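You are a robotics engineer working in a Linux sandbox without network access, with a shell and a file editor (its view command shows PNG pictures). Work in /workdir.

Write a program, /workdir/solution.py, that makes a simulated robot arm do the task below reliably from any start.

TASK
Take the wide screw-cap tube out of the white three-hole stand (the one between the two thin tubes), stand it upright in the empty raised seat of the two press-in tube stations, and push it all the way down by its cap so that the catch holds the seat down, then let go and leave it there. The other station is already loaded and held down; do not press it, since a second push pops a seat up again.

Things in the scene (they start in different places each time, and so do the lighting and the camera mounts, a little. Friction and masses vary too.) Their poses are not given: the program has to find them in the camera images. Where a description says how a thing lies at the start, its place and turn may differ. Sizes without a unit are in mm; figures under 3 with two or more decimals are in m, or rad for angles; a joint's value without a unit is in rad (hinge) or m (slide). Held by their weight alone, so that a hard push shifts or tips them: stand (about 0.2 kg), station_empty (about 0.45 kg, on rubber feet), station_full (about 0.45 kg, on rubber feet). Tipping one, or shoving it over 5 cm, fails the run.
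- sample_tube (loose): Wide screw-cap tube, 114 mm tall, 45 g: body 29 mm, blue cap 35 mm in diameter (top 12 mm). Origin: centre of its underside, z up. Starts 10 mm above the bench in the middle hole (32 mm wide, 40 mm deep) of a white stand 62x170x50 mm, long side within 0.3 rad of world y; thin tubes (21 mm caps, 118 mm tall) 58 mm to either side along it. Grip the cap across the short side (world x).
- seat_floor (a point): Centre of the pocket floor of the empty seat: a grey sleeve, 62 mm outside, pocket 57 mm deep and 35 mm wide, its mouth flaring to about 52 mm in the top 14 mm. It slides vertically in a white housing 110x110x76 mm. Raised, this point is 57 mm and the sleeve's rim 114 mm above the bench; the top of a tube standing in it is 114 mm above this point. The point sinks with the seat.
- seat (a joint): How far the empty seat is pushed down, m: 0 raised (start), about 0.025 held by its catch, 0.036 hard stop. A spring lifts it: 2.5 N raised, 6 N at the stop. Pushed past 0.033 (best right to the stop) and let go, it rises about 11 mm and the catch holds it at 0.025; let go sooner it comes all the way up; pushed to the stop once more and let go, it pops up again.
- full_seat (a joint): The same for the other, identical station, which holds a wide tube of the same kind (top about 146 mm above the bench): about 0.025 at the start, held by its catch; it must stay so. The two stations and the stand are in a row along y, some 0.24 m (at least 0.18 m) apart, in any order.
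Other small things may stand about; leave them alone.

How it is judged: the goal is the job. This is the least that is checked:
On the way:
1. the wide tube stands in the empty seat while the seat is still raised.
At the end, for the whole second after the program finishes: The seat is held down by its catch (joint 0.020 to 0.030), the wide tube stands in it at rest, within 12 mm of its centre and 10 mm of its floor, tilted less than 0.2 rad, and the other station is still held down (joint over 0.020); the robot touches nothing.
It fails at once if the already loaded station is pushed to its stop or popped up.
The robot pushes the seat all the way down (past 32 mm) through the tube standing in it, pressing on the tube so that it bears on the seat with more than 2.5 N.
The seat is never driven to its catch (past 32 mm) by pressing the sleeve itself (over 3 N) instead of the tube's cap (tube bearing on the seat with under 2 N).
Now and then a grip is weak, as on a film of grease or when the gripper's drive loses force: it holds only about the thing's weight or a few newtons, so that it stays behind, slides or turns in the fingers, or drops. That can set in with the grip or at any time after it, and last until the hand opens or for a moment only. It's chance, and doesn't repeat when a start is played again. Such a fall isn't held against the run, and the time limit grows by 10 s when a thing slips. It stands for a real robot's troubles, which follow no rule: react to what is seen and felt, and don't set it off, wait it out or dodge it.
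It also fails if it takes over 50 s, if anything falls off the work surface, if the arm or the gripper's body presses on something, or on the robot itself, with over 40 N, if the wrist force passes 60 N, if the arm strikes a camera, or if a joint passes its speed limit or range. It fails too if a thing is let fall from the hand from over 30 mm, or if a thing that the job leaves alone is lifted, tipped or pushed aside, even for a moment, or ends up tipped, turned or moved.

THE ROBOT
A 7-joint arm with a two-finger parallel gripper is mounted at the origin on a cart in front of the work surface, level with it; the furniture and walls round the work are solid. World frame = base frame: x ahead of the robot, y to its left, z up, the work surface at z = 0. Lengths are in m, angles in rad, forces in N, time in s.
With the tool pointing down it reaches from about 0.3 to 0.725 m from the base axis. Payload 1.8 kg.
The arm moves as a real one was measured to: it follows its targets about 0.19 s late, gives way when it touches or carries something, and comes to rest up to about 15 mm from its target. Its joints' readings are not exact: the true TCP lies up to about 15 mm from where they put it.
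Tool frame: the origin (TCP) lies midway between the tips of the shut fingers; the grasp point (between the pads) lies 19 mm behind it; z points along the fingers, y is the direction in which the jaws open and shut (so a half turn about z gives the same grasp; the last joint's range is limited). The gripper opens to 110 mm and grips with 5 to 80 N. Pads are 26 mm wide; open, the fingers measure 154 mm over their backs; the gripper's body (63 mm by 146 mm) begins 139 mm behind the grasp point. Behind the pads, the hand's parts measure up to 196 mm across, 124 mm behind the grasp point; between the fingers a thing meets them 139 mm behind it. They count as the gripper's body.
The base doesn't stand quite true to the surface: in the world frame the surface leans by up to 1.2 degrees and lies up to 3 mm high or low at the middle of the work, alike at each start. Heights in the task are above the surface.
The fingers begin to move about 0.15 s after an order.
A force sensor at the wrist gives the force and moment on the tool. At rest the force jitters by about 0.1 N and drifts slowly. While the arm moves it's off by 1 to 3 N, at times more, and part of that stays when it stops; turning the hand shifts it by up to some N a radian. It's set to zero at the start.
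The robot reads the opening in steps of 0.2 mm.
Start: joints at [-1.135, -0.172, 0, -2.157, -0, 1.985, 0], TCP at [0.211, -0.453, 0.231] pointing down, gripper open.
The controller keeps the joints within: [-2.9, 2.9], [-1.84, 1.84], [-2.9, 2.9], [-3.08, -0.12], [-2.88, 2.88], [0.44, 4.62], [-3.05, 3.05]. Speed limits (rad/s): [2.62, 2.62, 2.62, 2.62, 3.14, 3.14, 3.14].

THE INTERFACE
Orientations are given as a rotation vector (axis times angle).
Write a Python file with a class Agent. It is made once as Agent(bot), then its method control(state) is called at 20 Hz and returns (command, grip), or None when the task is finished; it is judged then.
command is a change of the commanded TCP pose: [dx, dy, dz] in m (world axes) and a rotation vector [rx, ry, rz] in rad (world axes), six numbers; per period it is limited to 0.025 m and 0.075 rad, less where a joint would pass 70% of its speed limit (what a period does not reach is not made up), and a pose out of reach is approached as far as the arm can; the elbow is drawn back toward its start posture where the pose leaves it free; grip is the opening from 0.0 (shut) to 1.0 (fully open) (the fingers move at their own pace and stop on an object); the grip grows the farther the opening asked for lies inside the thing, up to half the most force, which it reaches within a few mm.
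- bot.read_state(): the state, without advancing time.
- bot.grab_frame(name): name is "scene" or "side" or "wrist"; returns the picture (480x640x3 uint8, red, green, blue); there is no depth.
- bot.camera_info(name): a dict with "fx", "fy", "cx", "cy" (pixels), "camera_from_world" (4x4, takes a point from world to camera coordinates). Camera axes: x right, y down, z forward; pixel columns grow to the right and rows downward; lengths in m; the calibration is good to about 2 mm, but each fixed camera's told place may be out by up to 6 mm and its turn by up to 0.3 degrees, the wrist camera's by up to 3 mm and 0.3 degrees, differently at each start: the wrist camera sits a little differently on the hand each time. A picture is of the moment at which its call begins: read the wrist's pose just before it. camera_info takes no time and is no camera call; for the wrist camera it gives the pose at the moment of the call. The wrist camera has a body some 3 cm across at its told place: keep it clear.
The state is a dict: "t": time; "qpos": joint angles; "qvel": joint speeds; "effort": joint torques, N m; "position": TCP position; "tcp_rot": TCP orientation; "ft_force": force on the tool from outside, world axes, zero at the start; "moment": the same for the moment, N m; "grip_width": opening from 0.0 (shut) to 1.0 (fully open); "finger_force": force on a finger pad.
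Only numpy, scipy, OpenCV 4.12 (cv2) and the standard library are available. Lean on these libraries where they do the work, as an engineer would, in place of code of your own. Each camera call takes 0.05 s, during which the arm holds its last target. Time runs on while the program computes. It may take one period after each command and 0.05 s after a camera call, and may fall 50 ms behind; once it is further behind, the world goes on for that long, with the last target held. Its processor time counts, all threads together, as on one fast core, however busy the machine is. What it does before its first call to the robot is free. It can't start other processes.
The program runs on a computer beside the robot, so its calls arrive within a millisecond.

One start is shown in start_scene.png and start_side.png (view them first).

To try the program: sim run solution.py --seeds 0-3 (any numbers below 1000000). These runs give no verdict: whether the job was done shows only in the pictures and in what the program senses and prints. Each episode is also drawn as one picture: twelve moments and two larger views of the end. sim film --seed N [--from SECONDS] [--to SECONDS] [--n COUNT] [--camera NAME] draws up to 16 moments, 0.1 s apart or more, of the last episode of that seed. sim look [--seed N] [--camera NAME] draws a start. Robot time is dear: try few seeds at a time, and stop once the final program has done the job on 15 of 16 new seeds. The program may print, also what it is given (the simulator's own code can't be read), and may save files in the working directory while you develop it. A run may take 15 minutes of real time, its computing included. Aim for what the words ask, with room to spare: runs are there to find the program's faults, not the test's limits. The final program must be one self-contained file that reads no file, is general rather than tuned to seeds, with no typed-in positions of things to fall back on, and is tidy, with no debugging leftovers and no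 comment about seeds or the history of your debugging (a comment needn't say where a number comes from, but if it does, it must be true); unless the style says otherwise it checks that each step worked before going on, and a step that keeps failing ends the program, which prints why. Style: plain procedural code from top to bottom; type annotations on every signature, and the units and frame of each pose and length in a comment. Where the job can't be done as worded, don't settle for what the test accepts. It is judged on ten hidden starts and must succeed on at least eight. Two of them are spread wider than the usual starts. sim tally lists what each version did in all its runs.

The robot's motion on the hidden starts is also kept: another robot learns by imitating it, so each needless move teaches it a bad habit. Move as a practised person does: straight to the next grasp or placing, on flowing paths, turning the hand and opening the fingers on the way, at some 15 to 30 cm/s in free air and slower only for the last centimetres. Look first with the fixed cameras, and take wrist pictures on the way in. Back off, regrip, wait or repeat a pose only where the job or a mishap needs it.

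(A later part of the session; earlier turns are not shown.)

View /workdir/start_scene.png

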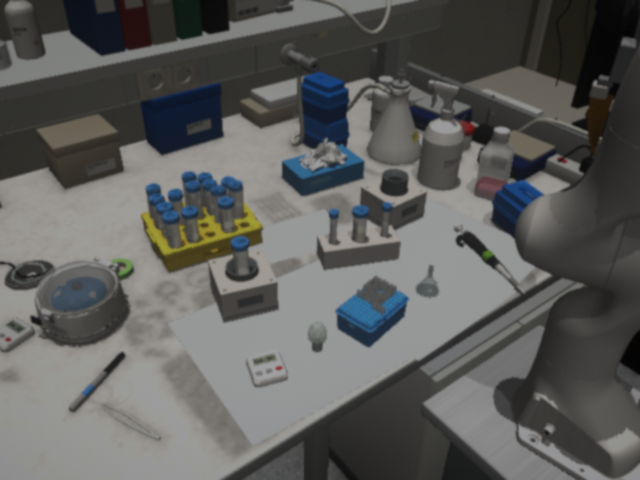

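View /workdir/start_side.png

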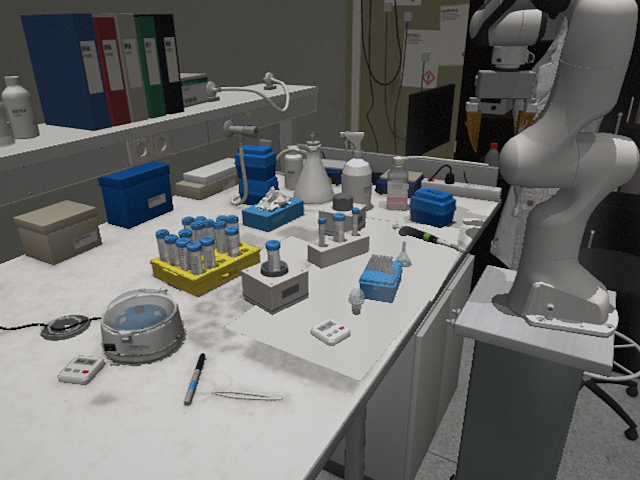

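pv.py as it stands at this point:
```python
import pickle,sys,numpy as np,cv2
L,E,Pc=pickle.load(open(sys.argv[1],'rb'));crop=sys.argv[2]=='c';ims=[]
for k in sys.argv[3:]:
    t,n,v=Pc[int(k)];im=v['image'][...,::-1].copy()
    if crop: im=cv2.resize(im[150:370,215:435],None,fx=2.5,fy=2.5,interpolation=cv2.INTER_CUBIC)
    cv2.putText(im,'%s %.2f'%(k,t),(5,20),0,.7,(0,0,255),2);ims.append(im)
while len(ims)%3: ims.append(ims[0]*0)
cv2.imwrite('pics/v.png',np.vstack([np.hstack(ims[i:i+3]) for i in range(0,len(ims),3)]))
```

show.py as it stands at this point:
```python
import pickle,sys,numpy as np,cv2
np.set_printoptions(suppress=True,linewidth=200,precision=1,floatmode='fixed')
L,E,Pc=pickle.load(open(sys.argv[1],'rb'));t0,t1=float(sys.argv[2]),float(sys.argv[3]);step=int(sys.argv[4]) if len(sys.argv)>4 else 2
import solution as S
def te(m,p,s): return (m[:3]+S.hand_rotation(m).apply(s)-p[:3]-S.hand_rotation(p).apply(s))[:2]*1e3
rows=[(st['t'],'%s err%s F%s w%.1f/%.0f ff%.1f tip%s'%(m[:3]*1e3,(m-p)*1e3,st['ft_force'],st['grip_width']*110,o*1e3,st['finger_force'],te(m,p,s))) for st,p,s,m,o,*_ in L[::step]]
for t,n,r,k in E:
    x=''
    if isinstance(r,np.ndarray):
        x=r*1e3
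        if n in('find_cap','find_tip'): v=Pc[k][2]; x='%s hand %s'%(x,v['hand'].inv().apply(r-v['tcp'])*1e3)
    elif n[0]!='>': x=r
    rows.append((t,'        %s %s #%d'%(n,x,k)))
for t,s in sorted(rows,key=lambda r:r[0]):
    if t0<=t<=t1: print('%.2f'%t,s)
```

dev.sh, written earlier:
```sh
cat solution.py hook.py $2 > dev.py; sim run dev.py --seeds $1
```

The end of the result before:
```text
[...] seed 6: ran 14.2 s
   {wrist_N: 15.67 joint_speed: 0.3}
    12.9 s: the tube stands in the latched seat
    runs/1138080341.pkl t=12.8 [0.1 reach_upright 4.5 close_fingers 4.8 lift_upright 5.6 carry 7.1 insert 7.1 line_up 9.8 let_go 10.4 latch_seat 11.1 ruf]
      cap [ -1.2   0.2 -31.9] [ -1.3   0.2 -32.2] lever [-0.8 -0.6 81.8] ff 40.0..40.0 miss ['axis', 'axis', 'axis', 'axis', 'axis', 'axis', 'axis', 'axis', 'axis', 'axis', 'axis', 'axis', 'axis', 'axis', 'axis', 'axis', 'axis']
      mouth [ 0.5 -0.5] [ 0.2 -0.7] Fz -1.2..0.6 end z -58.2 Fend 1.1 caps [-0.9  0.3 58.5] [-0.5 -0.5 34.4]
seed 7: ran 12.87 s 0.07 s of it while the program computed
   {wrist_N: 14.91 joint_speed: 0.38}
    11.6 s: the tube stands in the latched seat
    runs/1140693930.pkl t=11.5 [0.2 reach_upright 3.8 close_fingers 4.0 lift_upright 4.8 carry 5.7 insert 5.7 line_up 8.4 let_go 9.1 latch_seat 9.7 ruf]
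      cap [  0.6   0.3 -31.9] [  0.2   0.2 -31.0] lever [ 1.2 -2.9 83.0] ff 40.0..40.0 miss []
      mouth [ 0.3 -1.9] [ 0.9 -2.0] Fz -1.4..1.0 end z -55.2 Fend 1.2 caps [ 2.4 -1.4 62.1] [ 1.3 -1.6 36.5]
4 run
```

```bash
cd /workdir; cat > sab_jam.py <<'E'
_fs=find_sleeve;_OFF=[]
def find_sleeve(v,g,e):
    if not _OFF:
        a=np.random.default_rng().uniform(0,6.28);_OFF.append(ring(.0045,0,np.array([a]))[0]);print('offset',_OFF[0])
    r=_fs(v,g-_OFF[0],e);return None if r is None else r+_OFF[0]
E
cat > sab_drop.py <<'E'
_D={'dt':np.random.default_rng().uniform(0.5,1.3)}
def _sabotage(arm,r):
    c=[e[0] for e in _EV if e[1]=='>carry']
    if c and c[0]+_D['dt']<arm.state['t']<c[0]+_D['dt']+.2: return r[0],0.36
    return r
E
sh dev.sh 13-14 sab_jam.py | python3 summ.py;  sh dev.sh 15-17 sab_drop.py | python3 summ.py; python3 pv.py runs/1138080341.pkl c 12 16 24; ls pics | tail -20
```

View /workdir/pics/v.png

```text
seed 13: ran 15.48 s 0.18 s of it while the program computed
   {wrist_N: 16.01 joint_speed: 0.27}
    offset [0.00115633 0.0043489  0.        ]
    14.1 s: the tube stands in the latched seat
    runs/1203977283.pkl t=14.0 [0.2 reach_upright 4.0 close_fingers 4.3 lift_upright 5.1 carry 5.7 insert 5.7 line_up 8.6 line_up 11.0 let_go 11.6 latch_seat 12.2 ruf]
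      cap [ -2.4   0.0 -29.5] [ -2.1   0.2 -29.8] lever [-2.0  0.3 84.2] ff 40.0..40.0 miss []
      mouth [0.2 3.9] [-0.8  3.2] Fz -2.4..3.6 end z -56.0 Fend 1.3 caps [-1.6  2.6 60.5] [-0.6  1.4 36.4]
seed 14: ran 16.84 s 0.09 s of it while the program computed
   {wrist_N: 3.43 joint_speed: 0.32}
    offset [-0.00052978  0.00446871  0.        ]
    Stopped: the tube keeps catching on the seats mouth
    runs/1208220056.pkl t=15.5 [0.2 reach_upright 3.9 close_fingers 4.2 lift_upright 5.0 carry 5.7 insert 5.7 line_up 8.4 line_up 10.8 line_up 13.2 line_up]
      cap [ -1.0   0.4 -28.4] [ -1.2   0.4 -28.2] lever [-0.4 -2.4 85.8] ff 40.0..40.1 miss ['sleeve', 'sleeve']
      mouth [-0.7  5.2] [-1.8  4.6] Fz -2.2..4.1 end z 3.2 Fend 0.2 caps
2 run
seed 15: ran 31.67 s 0.27 s of it while the program computed
   {wrist_N: 30.77 joint_speed: 0.43}
    7.2 s: the tube is not in the hand; looking for it
    13.3 s: the tube is not in the hand; looking for it
    20.3 s: the tube is not in the hand; looking for it
    27.3 s: the tube is not in the hand; looking for it
    Stopped: could not bring the tube to the seat
    runs/1301873852.pkl t=30.2 [0.2 reach_upright 4.8 close_fingers 5.0 lift_upright 5.8 carry 6.9 insert 6.9 line_up 7.2 search 9.0 reach_lying 12.4 ruf 13.3 search 16.3 reach_lying 19.4 ruf 20.3 search 23.3 reach_lying 26.4 ruf 27.3 search]
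      cap [  1.1   0.4 -33.3] [  1.1   0.4 -33.1] lever [ 0.8 -1.2 80.8] ff 40.0..40.0 miss ['axis', 'axis', 'axis', 'axis', 'axis', 'axis', 'axis', 'axis', 'cap']
seed 16: ran 18.57 s 0.07 s of it while the program computed
   {wrist_N: 2.48 joint_speed: 0.25}
    6.2 s: the tube is not in the hand; looking for it
    9.6 s: the tube is not in the hand; looking for it
    12.4 s: the tube is not in the hand; looking for it
    15.3 s: the tube is not in the hand; looking for it
    Stopped: could not bring the tube to the seat
    runs/1271717416.pkl t=17.1 [0.1 reach_upright 3.8 close_fingers 4.0 lift_upright 4.8 carry 5.7 insert 5.7 line_up 6.2 search 8.0 reach_lying 9.6 search 11.4 reach_lying 12.4 search 14.3 reach_lying 15.3 search]
      cap [  0.0   0.2 -28.3] [  0.4  -0.2 -29.2] lever [ 1.4 -0.2 84.8] ff 40.0..40.0 miss ['axis', 'cap', 'sleeve', 'lying_tube', 'lying_tube', 'lying_tube']
seed 17: ran 23.61 s 0.06 s of it while the program computed
   {wrist_N: 3.97 joint_speed: 0.43}
    6.8 s: the tube is not in the hand; looking for it
    Stopped: could not line the tube up with the seat
    runs/1273276254.pkl t=22.2 [0.1 reach_upright 4.5 close_fingers 4.8 lift_upright 5.6 carry 6.5 insert 6.5 line_up 6.8 search 8.6 reach_lying 11.8 ruf 13.7 close_fingers 13.9 lift_lying 15.0 carry 16.6 insert 16.6 line_up]
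      cap [ -0.9   0.1 -35.2] [ 12.6  -0.1 -14.8] lever [-93.3   0.7  27.4] ff 39.9..40.0 miss ['cap', 'cap', 'axis', 'sleeve', 'axis', 'sleeve', 'axis', 'sleeve', 'axis', 'sleeve', 'axis', 'sleeve', 'axis', 'sleeve', 'axis', 'sleeve', 'axis', 'sleeve', 'axis', 'sleeve', 'axis', 'sleeve', 'axis', 'sleeve', 'axis', 'sleeve', 'axis', 'sleeve', 'axis', 'sleeve', 'axis', 'sleeve', 'axis', 'sleeve', 'axis', 'sleeve', 'axis', 'sleeve', 'axis', 'sleeve', 'axis', 'sleeve', 'axis', 'sleeve', 'axis', 'sleeve', 'axis', 'sleeve', 'axis', 'sleeve', 'axis', 'sleeve', 'axis', 'sleeve', 'axis', 'sleeve', 'axis', 'sleeve', 'axis', 'sleeve', 'axis', 'sleeve', 'axis', 'sleeve', 'axis', 'sleeve', 'axis', 'sleeve', 'axis', 'sleeve', 'axis', 'sleeve', 'axis', 'sleeve', 'axis', 'sleeve', 'axis', 'sleeve']
3 run
film_34_9.png
film_38_4.png
film_38_5.png
film_38_6.png
film_38_7.png
film_40_13.png
film_40_14.png
film_43_15.png
film_43_16.png
film_43_17.png
look_1.png
r.png
scene0.png
scene1.png
side0.png
side1.png
t.png
v.png
w.png
z.png
```

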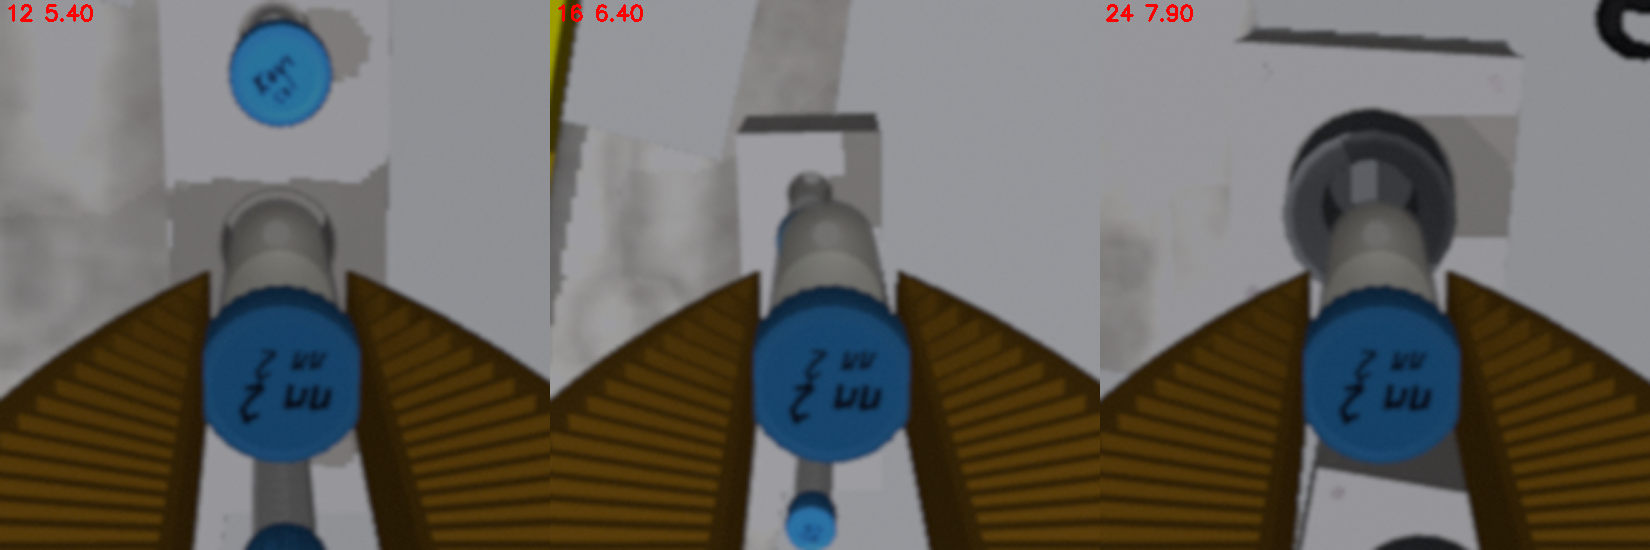

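View /workdir/pics/film_43_15.png

View /workdir/pics/film_43_16.png

View /workdir/pics/film_43_17.png

```bash
cd /workdir; for f in 1301873852 1271717416 1273276254; do python3 show.py runs/$f.pkl 6 15 1 | grep -E "stray|lying"; done; python3 show.py runs/1208220056.pkl 7.7 8.7 1 | grep -v "^[0-9. ]*find";python3 show.py runs/1208220056.pkl 10.2 11 1 | grep -v "^[0-9. ]*find"
```

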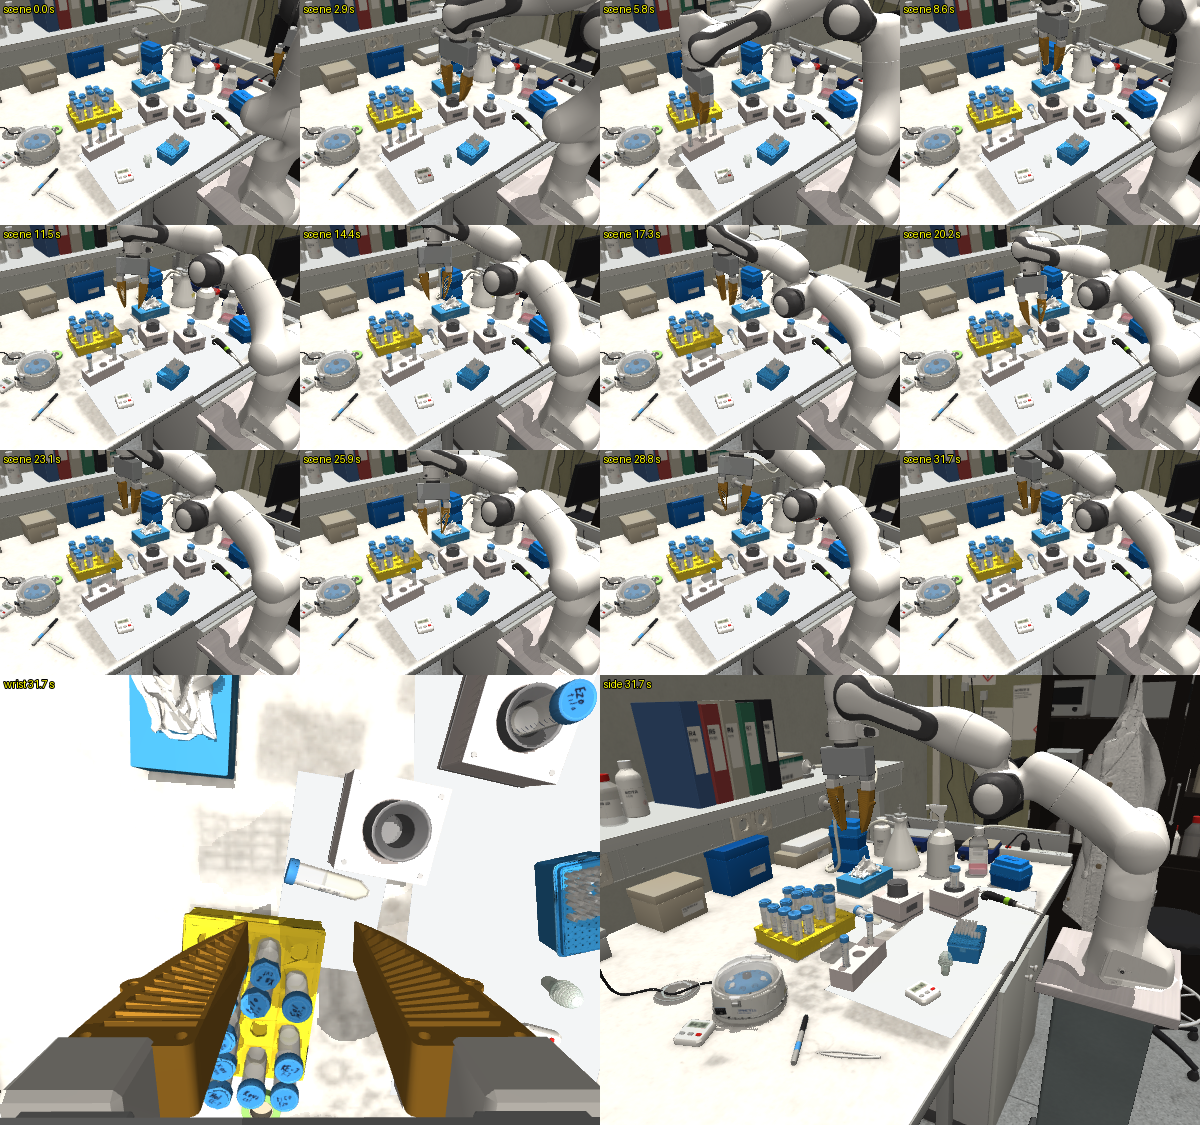

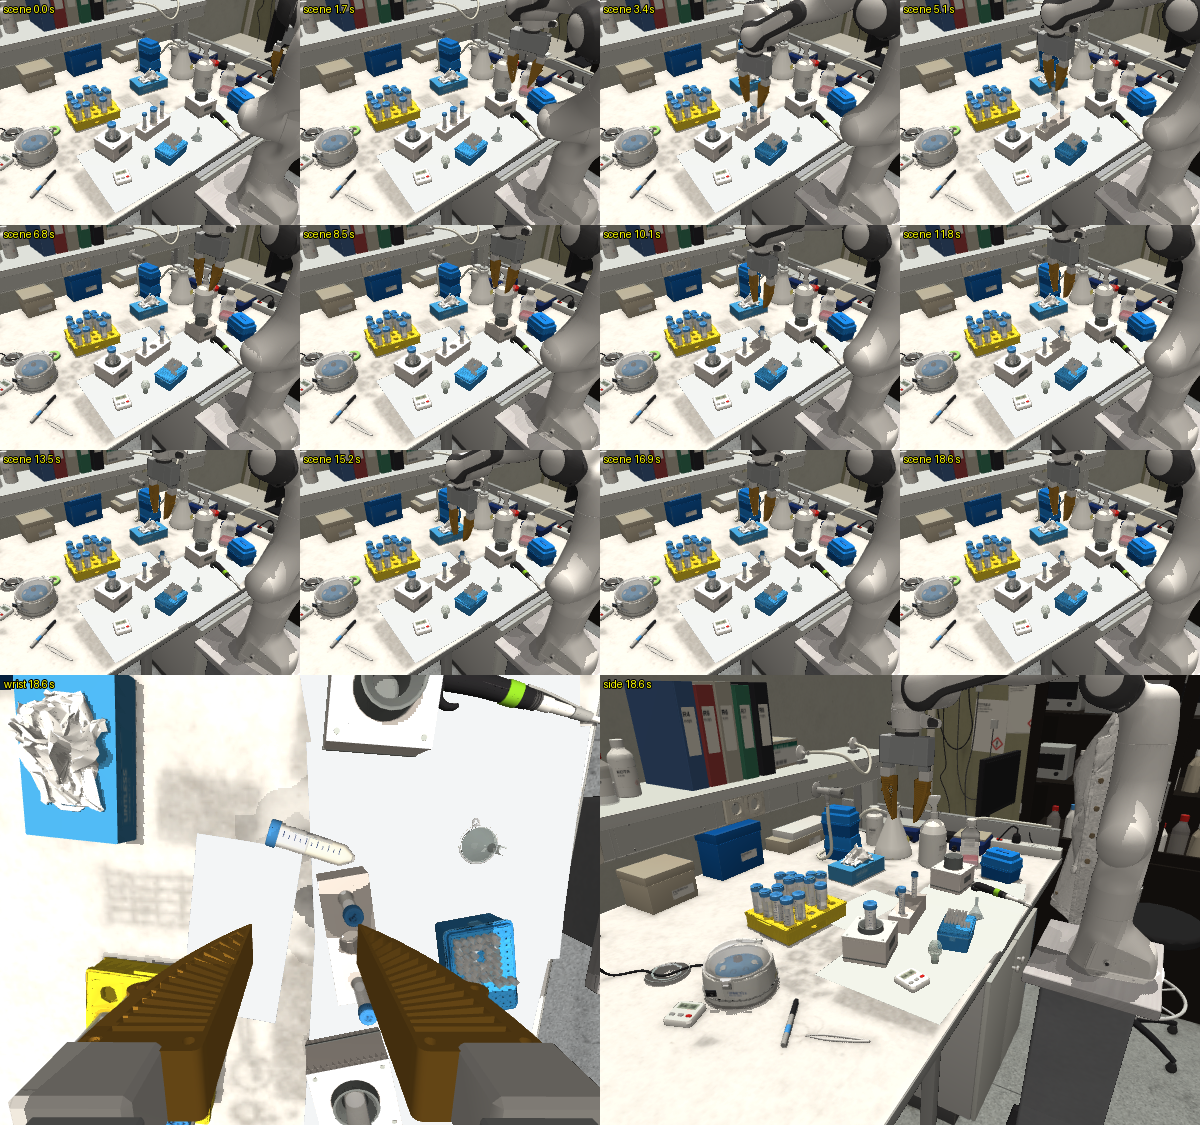

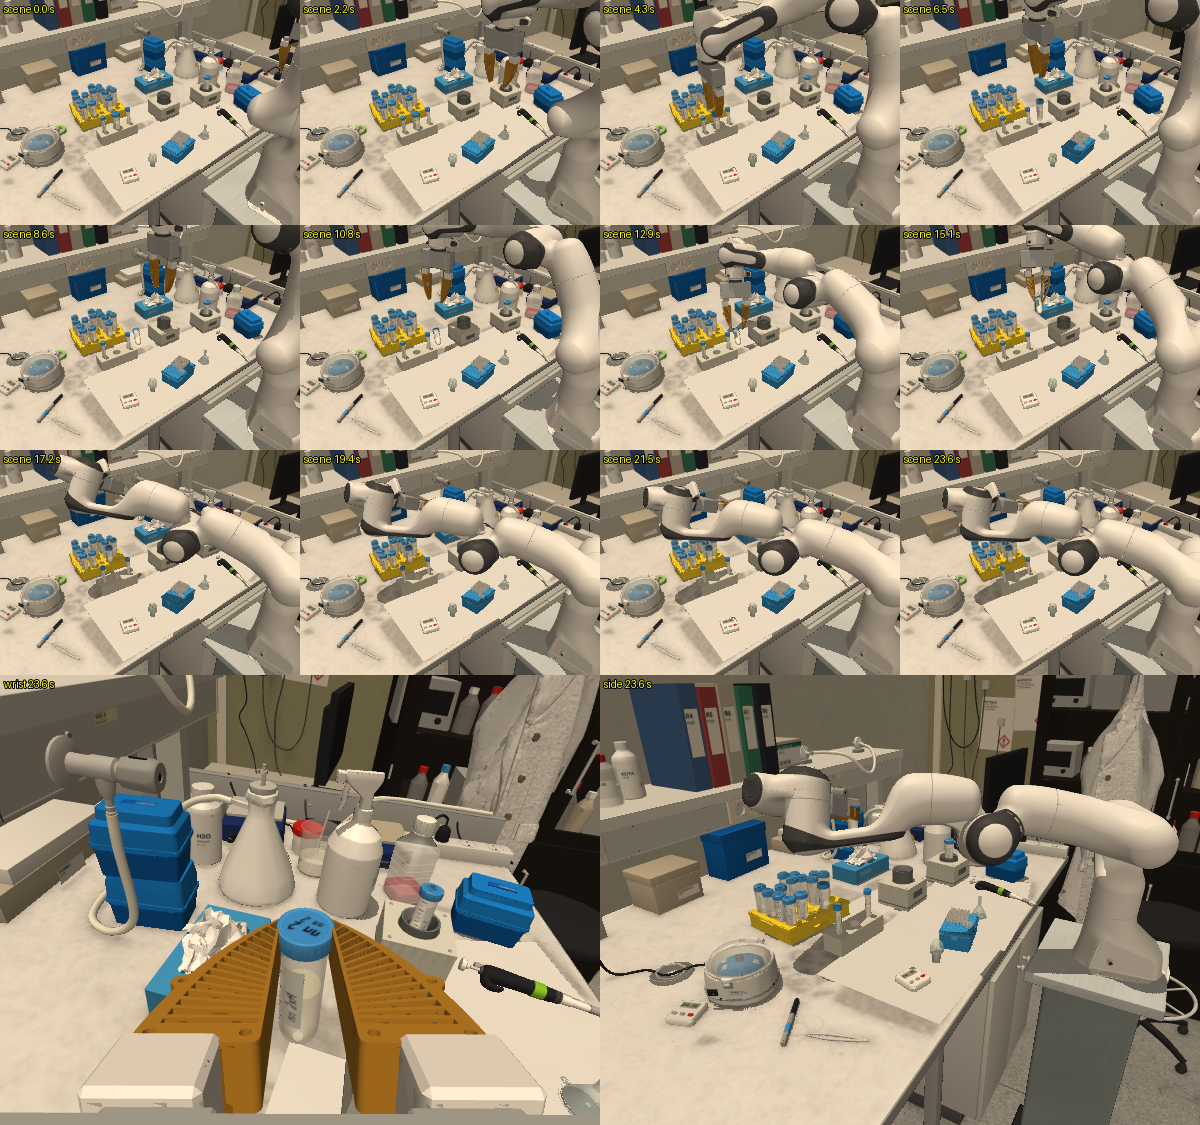

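```text
8.72         find_stray_cap [728.0  52.0  17.5] #21
9.02         >reach_lying  #23
9.07         find_stray_cap [728.0  52.0  17.5] #23
10.32         find_lying_tube (array([0.7, 0.1, 0.0]), 1.28) #24
12.37         find_lying_tube (array([0.7, 0.1, 0.0]), 1.28) #25
7.70         find_stray_cap [576.0 -20.0  57.5] #20
8.00         find_stray_cap [576.0 -20.0  57.5] #22
8.00         >reach_lying  #22
9.55         find_lying_tube None #23
11.10         find_stray_cap [576.0 -20.0  57.5] #25
11.40         find_stray_cap [576.0 -20.0  57.5] #27
11.40         >reach_lying  #27
12.45         find_lying_tube None #28
14.00         find_stray_cap [576.0 -20.0  57.5] #30
14.30         find_stray_cap [576.0 -20.0  57.5] #32
14.30         >reach_lying  #32
8.30         find_stray_cap [724.0  48.0  17.5] #20
8.60         find_stray_cap [724.0  48.0  17.5] #22
8.60         >reach_lying  #22
9.95         find_lying_tube (array([0.7, 0.1, 0.0]), 1.06) #23
11.80         find_lying_tube (array([0.7, 0.1, 0.0]), 1.06) #24
13.90         >lift_lying  #24
7.74 [500.8 310.6 179.3] err[ 0.0  0.6  2.0  3.6 -0.8  2.8] F[-0.4 -0.0  1.5] w30.5/12 ff40.0 tip[-0.2  0.5]
7.79 [500.9 310.4 176.7] err[ 0.0  0.3  2.8  3.2 -0.8  2.2] F[-1.7 -0.4  2.8] w30.5/12 ff40.0 tip[-0.1  0.2]
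7.84 [500.8 310.3 174.1] err[ 0.1  0.2 17.4  2.7 -0.7  1.7] F[-1.2  0.5  2.7] w30.5/12 ff40.0 tip[-0.1  0.1]
7.89 [500.8 310.2 171.5] err[ 0.0  0.1 14.8  2.4 -0.6  1.0] F[-1.2 -0.2  4.1] w30.5/12 ff40.0 tip[-0.1  0.1]
7.94 [500.5 310.1 168.9] err[-0.3 -0.0 12.2  2.2 -0.9  1.2] F[0.4 0.2 3.0] w30.5/12 ff40.0 tip[-0.4 -0.1]
7.99 [499.8 309.5 167.2] err[-0.9 -0.6 10.5  2.0 -2.8  3.6] F[1.6 0.5 2.4] w30.5/12 ff40.0 tip[-1.2 -0.9]
8.04 [500.0 309.1 166.8] err[-0.8 -1.1 10.1  1.5 -3.6  3.8] F[1.0 0.3 2.4] w30.5/12 ff40.0 tip[-1.1 -1.4]
8.09 [500.4 309.1 167.1] err[-0.4 -1.1  9.9  1.0 -3.5  3.1] F[0.1 0.3 2.5] w30.5/12 ff40.0 tip[-0.6 -1.4]
8.14 [500.9 309.7 168.1] err[ 0.2 -0.4  8.4 -0.1 -1.7  2.3] F[0.1 0.6 2.1] w30.5/12 ff40.0 tip[-0.0 -0.6]
8.19 [501.0 310.4 170.2] err[ 0.3  0.3  4.8 -0.5 -0.3  2.9] F[0.4 1.0 0.8] w30.5/12 ff40.0 tip[0.0 0.3]
8.24 [501.1 310.8 174.2] err[ 0.3  0.7  0.2 -0.8  0.1  3.9] F[-0.4  0.6  0.2] w30.5/12 ff40.0 tip[0.0 0.7]
8.29 [501.3 311.0 180.1] err[ 0.5  0.9 -4.4 -1.1  0.1  4.7] F[-0.7 -0.3  1.6] w30.5/12 ff40.0 tip[0.1 0.9]
8.34 [501.6 311.1 187.2] err[ 0.9  1.0 -7.6 -1.3  0.2  4.5] F[ 0.7  0.7 -0.2] w30.5/12 ff40.0 tip[0.5 1.0]
8.39 [502.0 311.2 194.2] err[ 1.2  1.1 -8.7 -1.3  0.9  2.9] F[-1.1 -0.7  0.2] w30.5/12 ff40.0 tip[1.0 1.2]
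8.44 [502.4 311.4 200.5] err[ 1.6  1.3 -7.4 -1.3  1.9  0.7] F[-0.3  0.1  0.9] w30.5/12 ff40.0 tip[1.6 1.4]
8.44         >line_up  #26
8.54 [502.3 311.4 208.9] err[ 1.6  1.3 -1.3 -0.7  3.3 -2.9] F[-0.3 -0.6  0.3] w30.5/12 ff40.0 tip[1.8 1.6]
8.59 [502.1 311.3 210.8] err[ 1.3  1.2  0.7 -0.5  3.3 -3.6] F[ 0.0 -0.2 -0.2] w30.5/12 ff40.0 tip[1.6 1.5]
8.69 [501.7 311.4 211.7] err[ 0.9  1.3  1.6  0.1  3.4 -3.9] F[0.1 0.5 0.1] w30.5/12 ff40.0 tip[1.2 1.6]
10.24 [499.4 310.0 174.2] err[ 0.2  0.1 16.7  1.0 -1.0 -2.5] F[-1.1 -0.1  2.6] w30.5/12 ff40.0 tip[ 0.4 -0.0]
10.29 [499.4 310.1 171.5] err[ 0.2  0.1 13.9  1.1 -0.7 -3.1] F[-0.0  0.3  0.1] w30.5/12 ff40.0 tip[0.5 0.1]
10.34 [499.4 309.9 167.9] err[ 0.1 -0.0 10.4  0.9 -0.7 -2.9] F[ 1.4  0.0 -0.7] w30.5/12 ff40.0 tip[ 0.4 -0.1]
10.39 [498.3 308.9 164.6] err[-0.9 -1.0  7.1  0.5 -3.5  2.0] F[ 1.8  0.2 -1.5] w30.5/12 ff40.1 tip[-1.1 -1.3]
10.44 [498.1 308.2 162.8] err[-1.1 -1.7  5.3 -0.5 -5.0  4.6] F[ 1.9  0.0 -1.7] w30.5/12 ff40.1 tip[-1.5 -2.2]
10.49 [498.4 307.6 162.4] err[-0.8 -2.3  4.4 -1.3 -5.5  5.0] F[ 1.3 -0.6 -1.9] w30.5/12 ff40.0 tip[-1.3 -2.8]
10.54 [499.2 307.9 163.3] err[-0.1 -2.1  2.8 -1.9 -4.3  3.8] F[ 0.0 -0.1 -0.8] w30.5/12 ff40.0 tip[-0.4 -2.4]
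10.59 [499.6 308.8 165.6] err[ 0.1 -1.2 -0.6 -2.2 -2.6  4.2] F[ 0.5  0.1 -1.6] w30.5/12 ff40.0 tip[-0.2 -1.4]
10.64 [499.9 309.6 169.9] err[ 0.2 -0.4 -5.0 -2.1 -1.9  5.2] F[-0.6  0.7 -2.1] w30.5/12 ff40.0 tip[-0.2 -0.5]
10.69 [500.3 310.4 176.2] err[ 0.3  0.4 -9.1 -1.8 -1.7  6.0] F[ 0.3 -0.4 -2.0] w30.5/12 ff40.0 tip[-0.2  0.2]
10.74 [500.9 311.1 184.1] err[  0.6   1.0 -11.4  -1.7  -1.2   5.5] F[ 1.5  0.7 -2.2] w30.5/12 ff40.0 tip[0.2 0.9]
10.79 [501.5 311.7 192.5] err[  1.0   1.6 -11.2  -1.5   0.0   3.9] F[1.4 0.2 0.1] w30.5/12 ff40.0 tip[0.7 1.6]
10.84 [501.9 312.2 200.5] err[ 1.3  2.1 -8.3 -1.2  2.0  1.4] F[ 1.0  1.6 -0.1] w30.5/12 ff40.0 tip[1.2 2.3]
10.84         >line_up  #34
10.94 [501.9 312.6 212.0] err[ 1.2  2.5  0.9 -0.7  5.1 -3.2] F[0.0 1.0 1.2] w30.5/12 ff40.0 tip[1.5 2.9]
10.99 [501.7 312.4 215.1] err[ 0.9  2.3  4.0 -0.4  5.8 -4.5] F[0.8 1.2 0.7] w30.5/12 ff40.0 tip[1.3 2.8]
```

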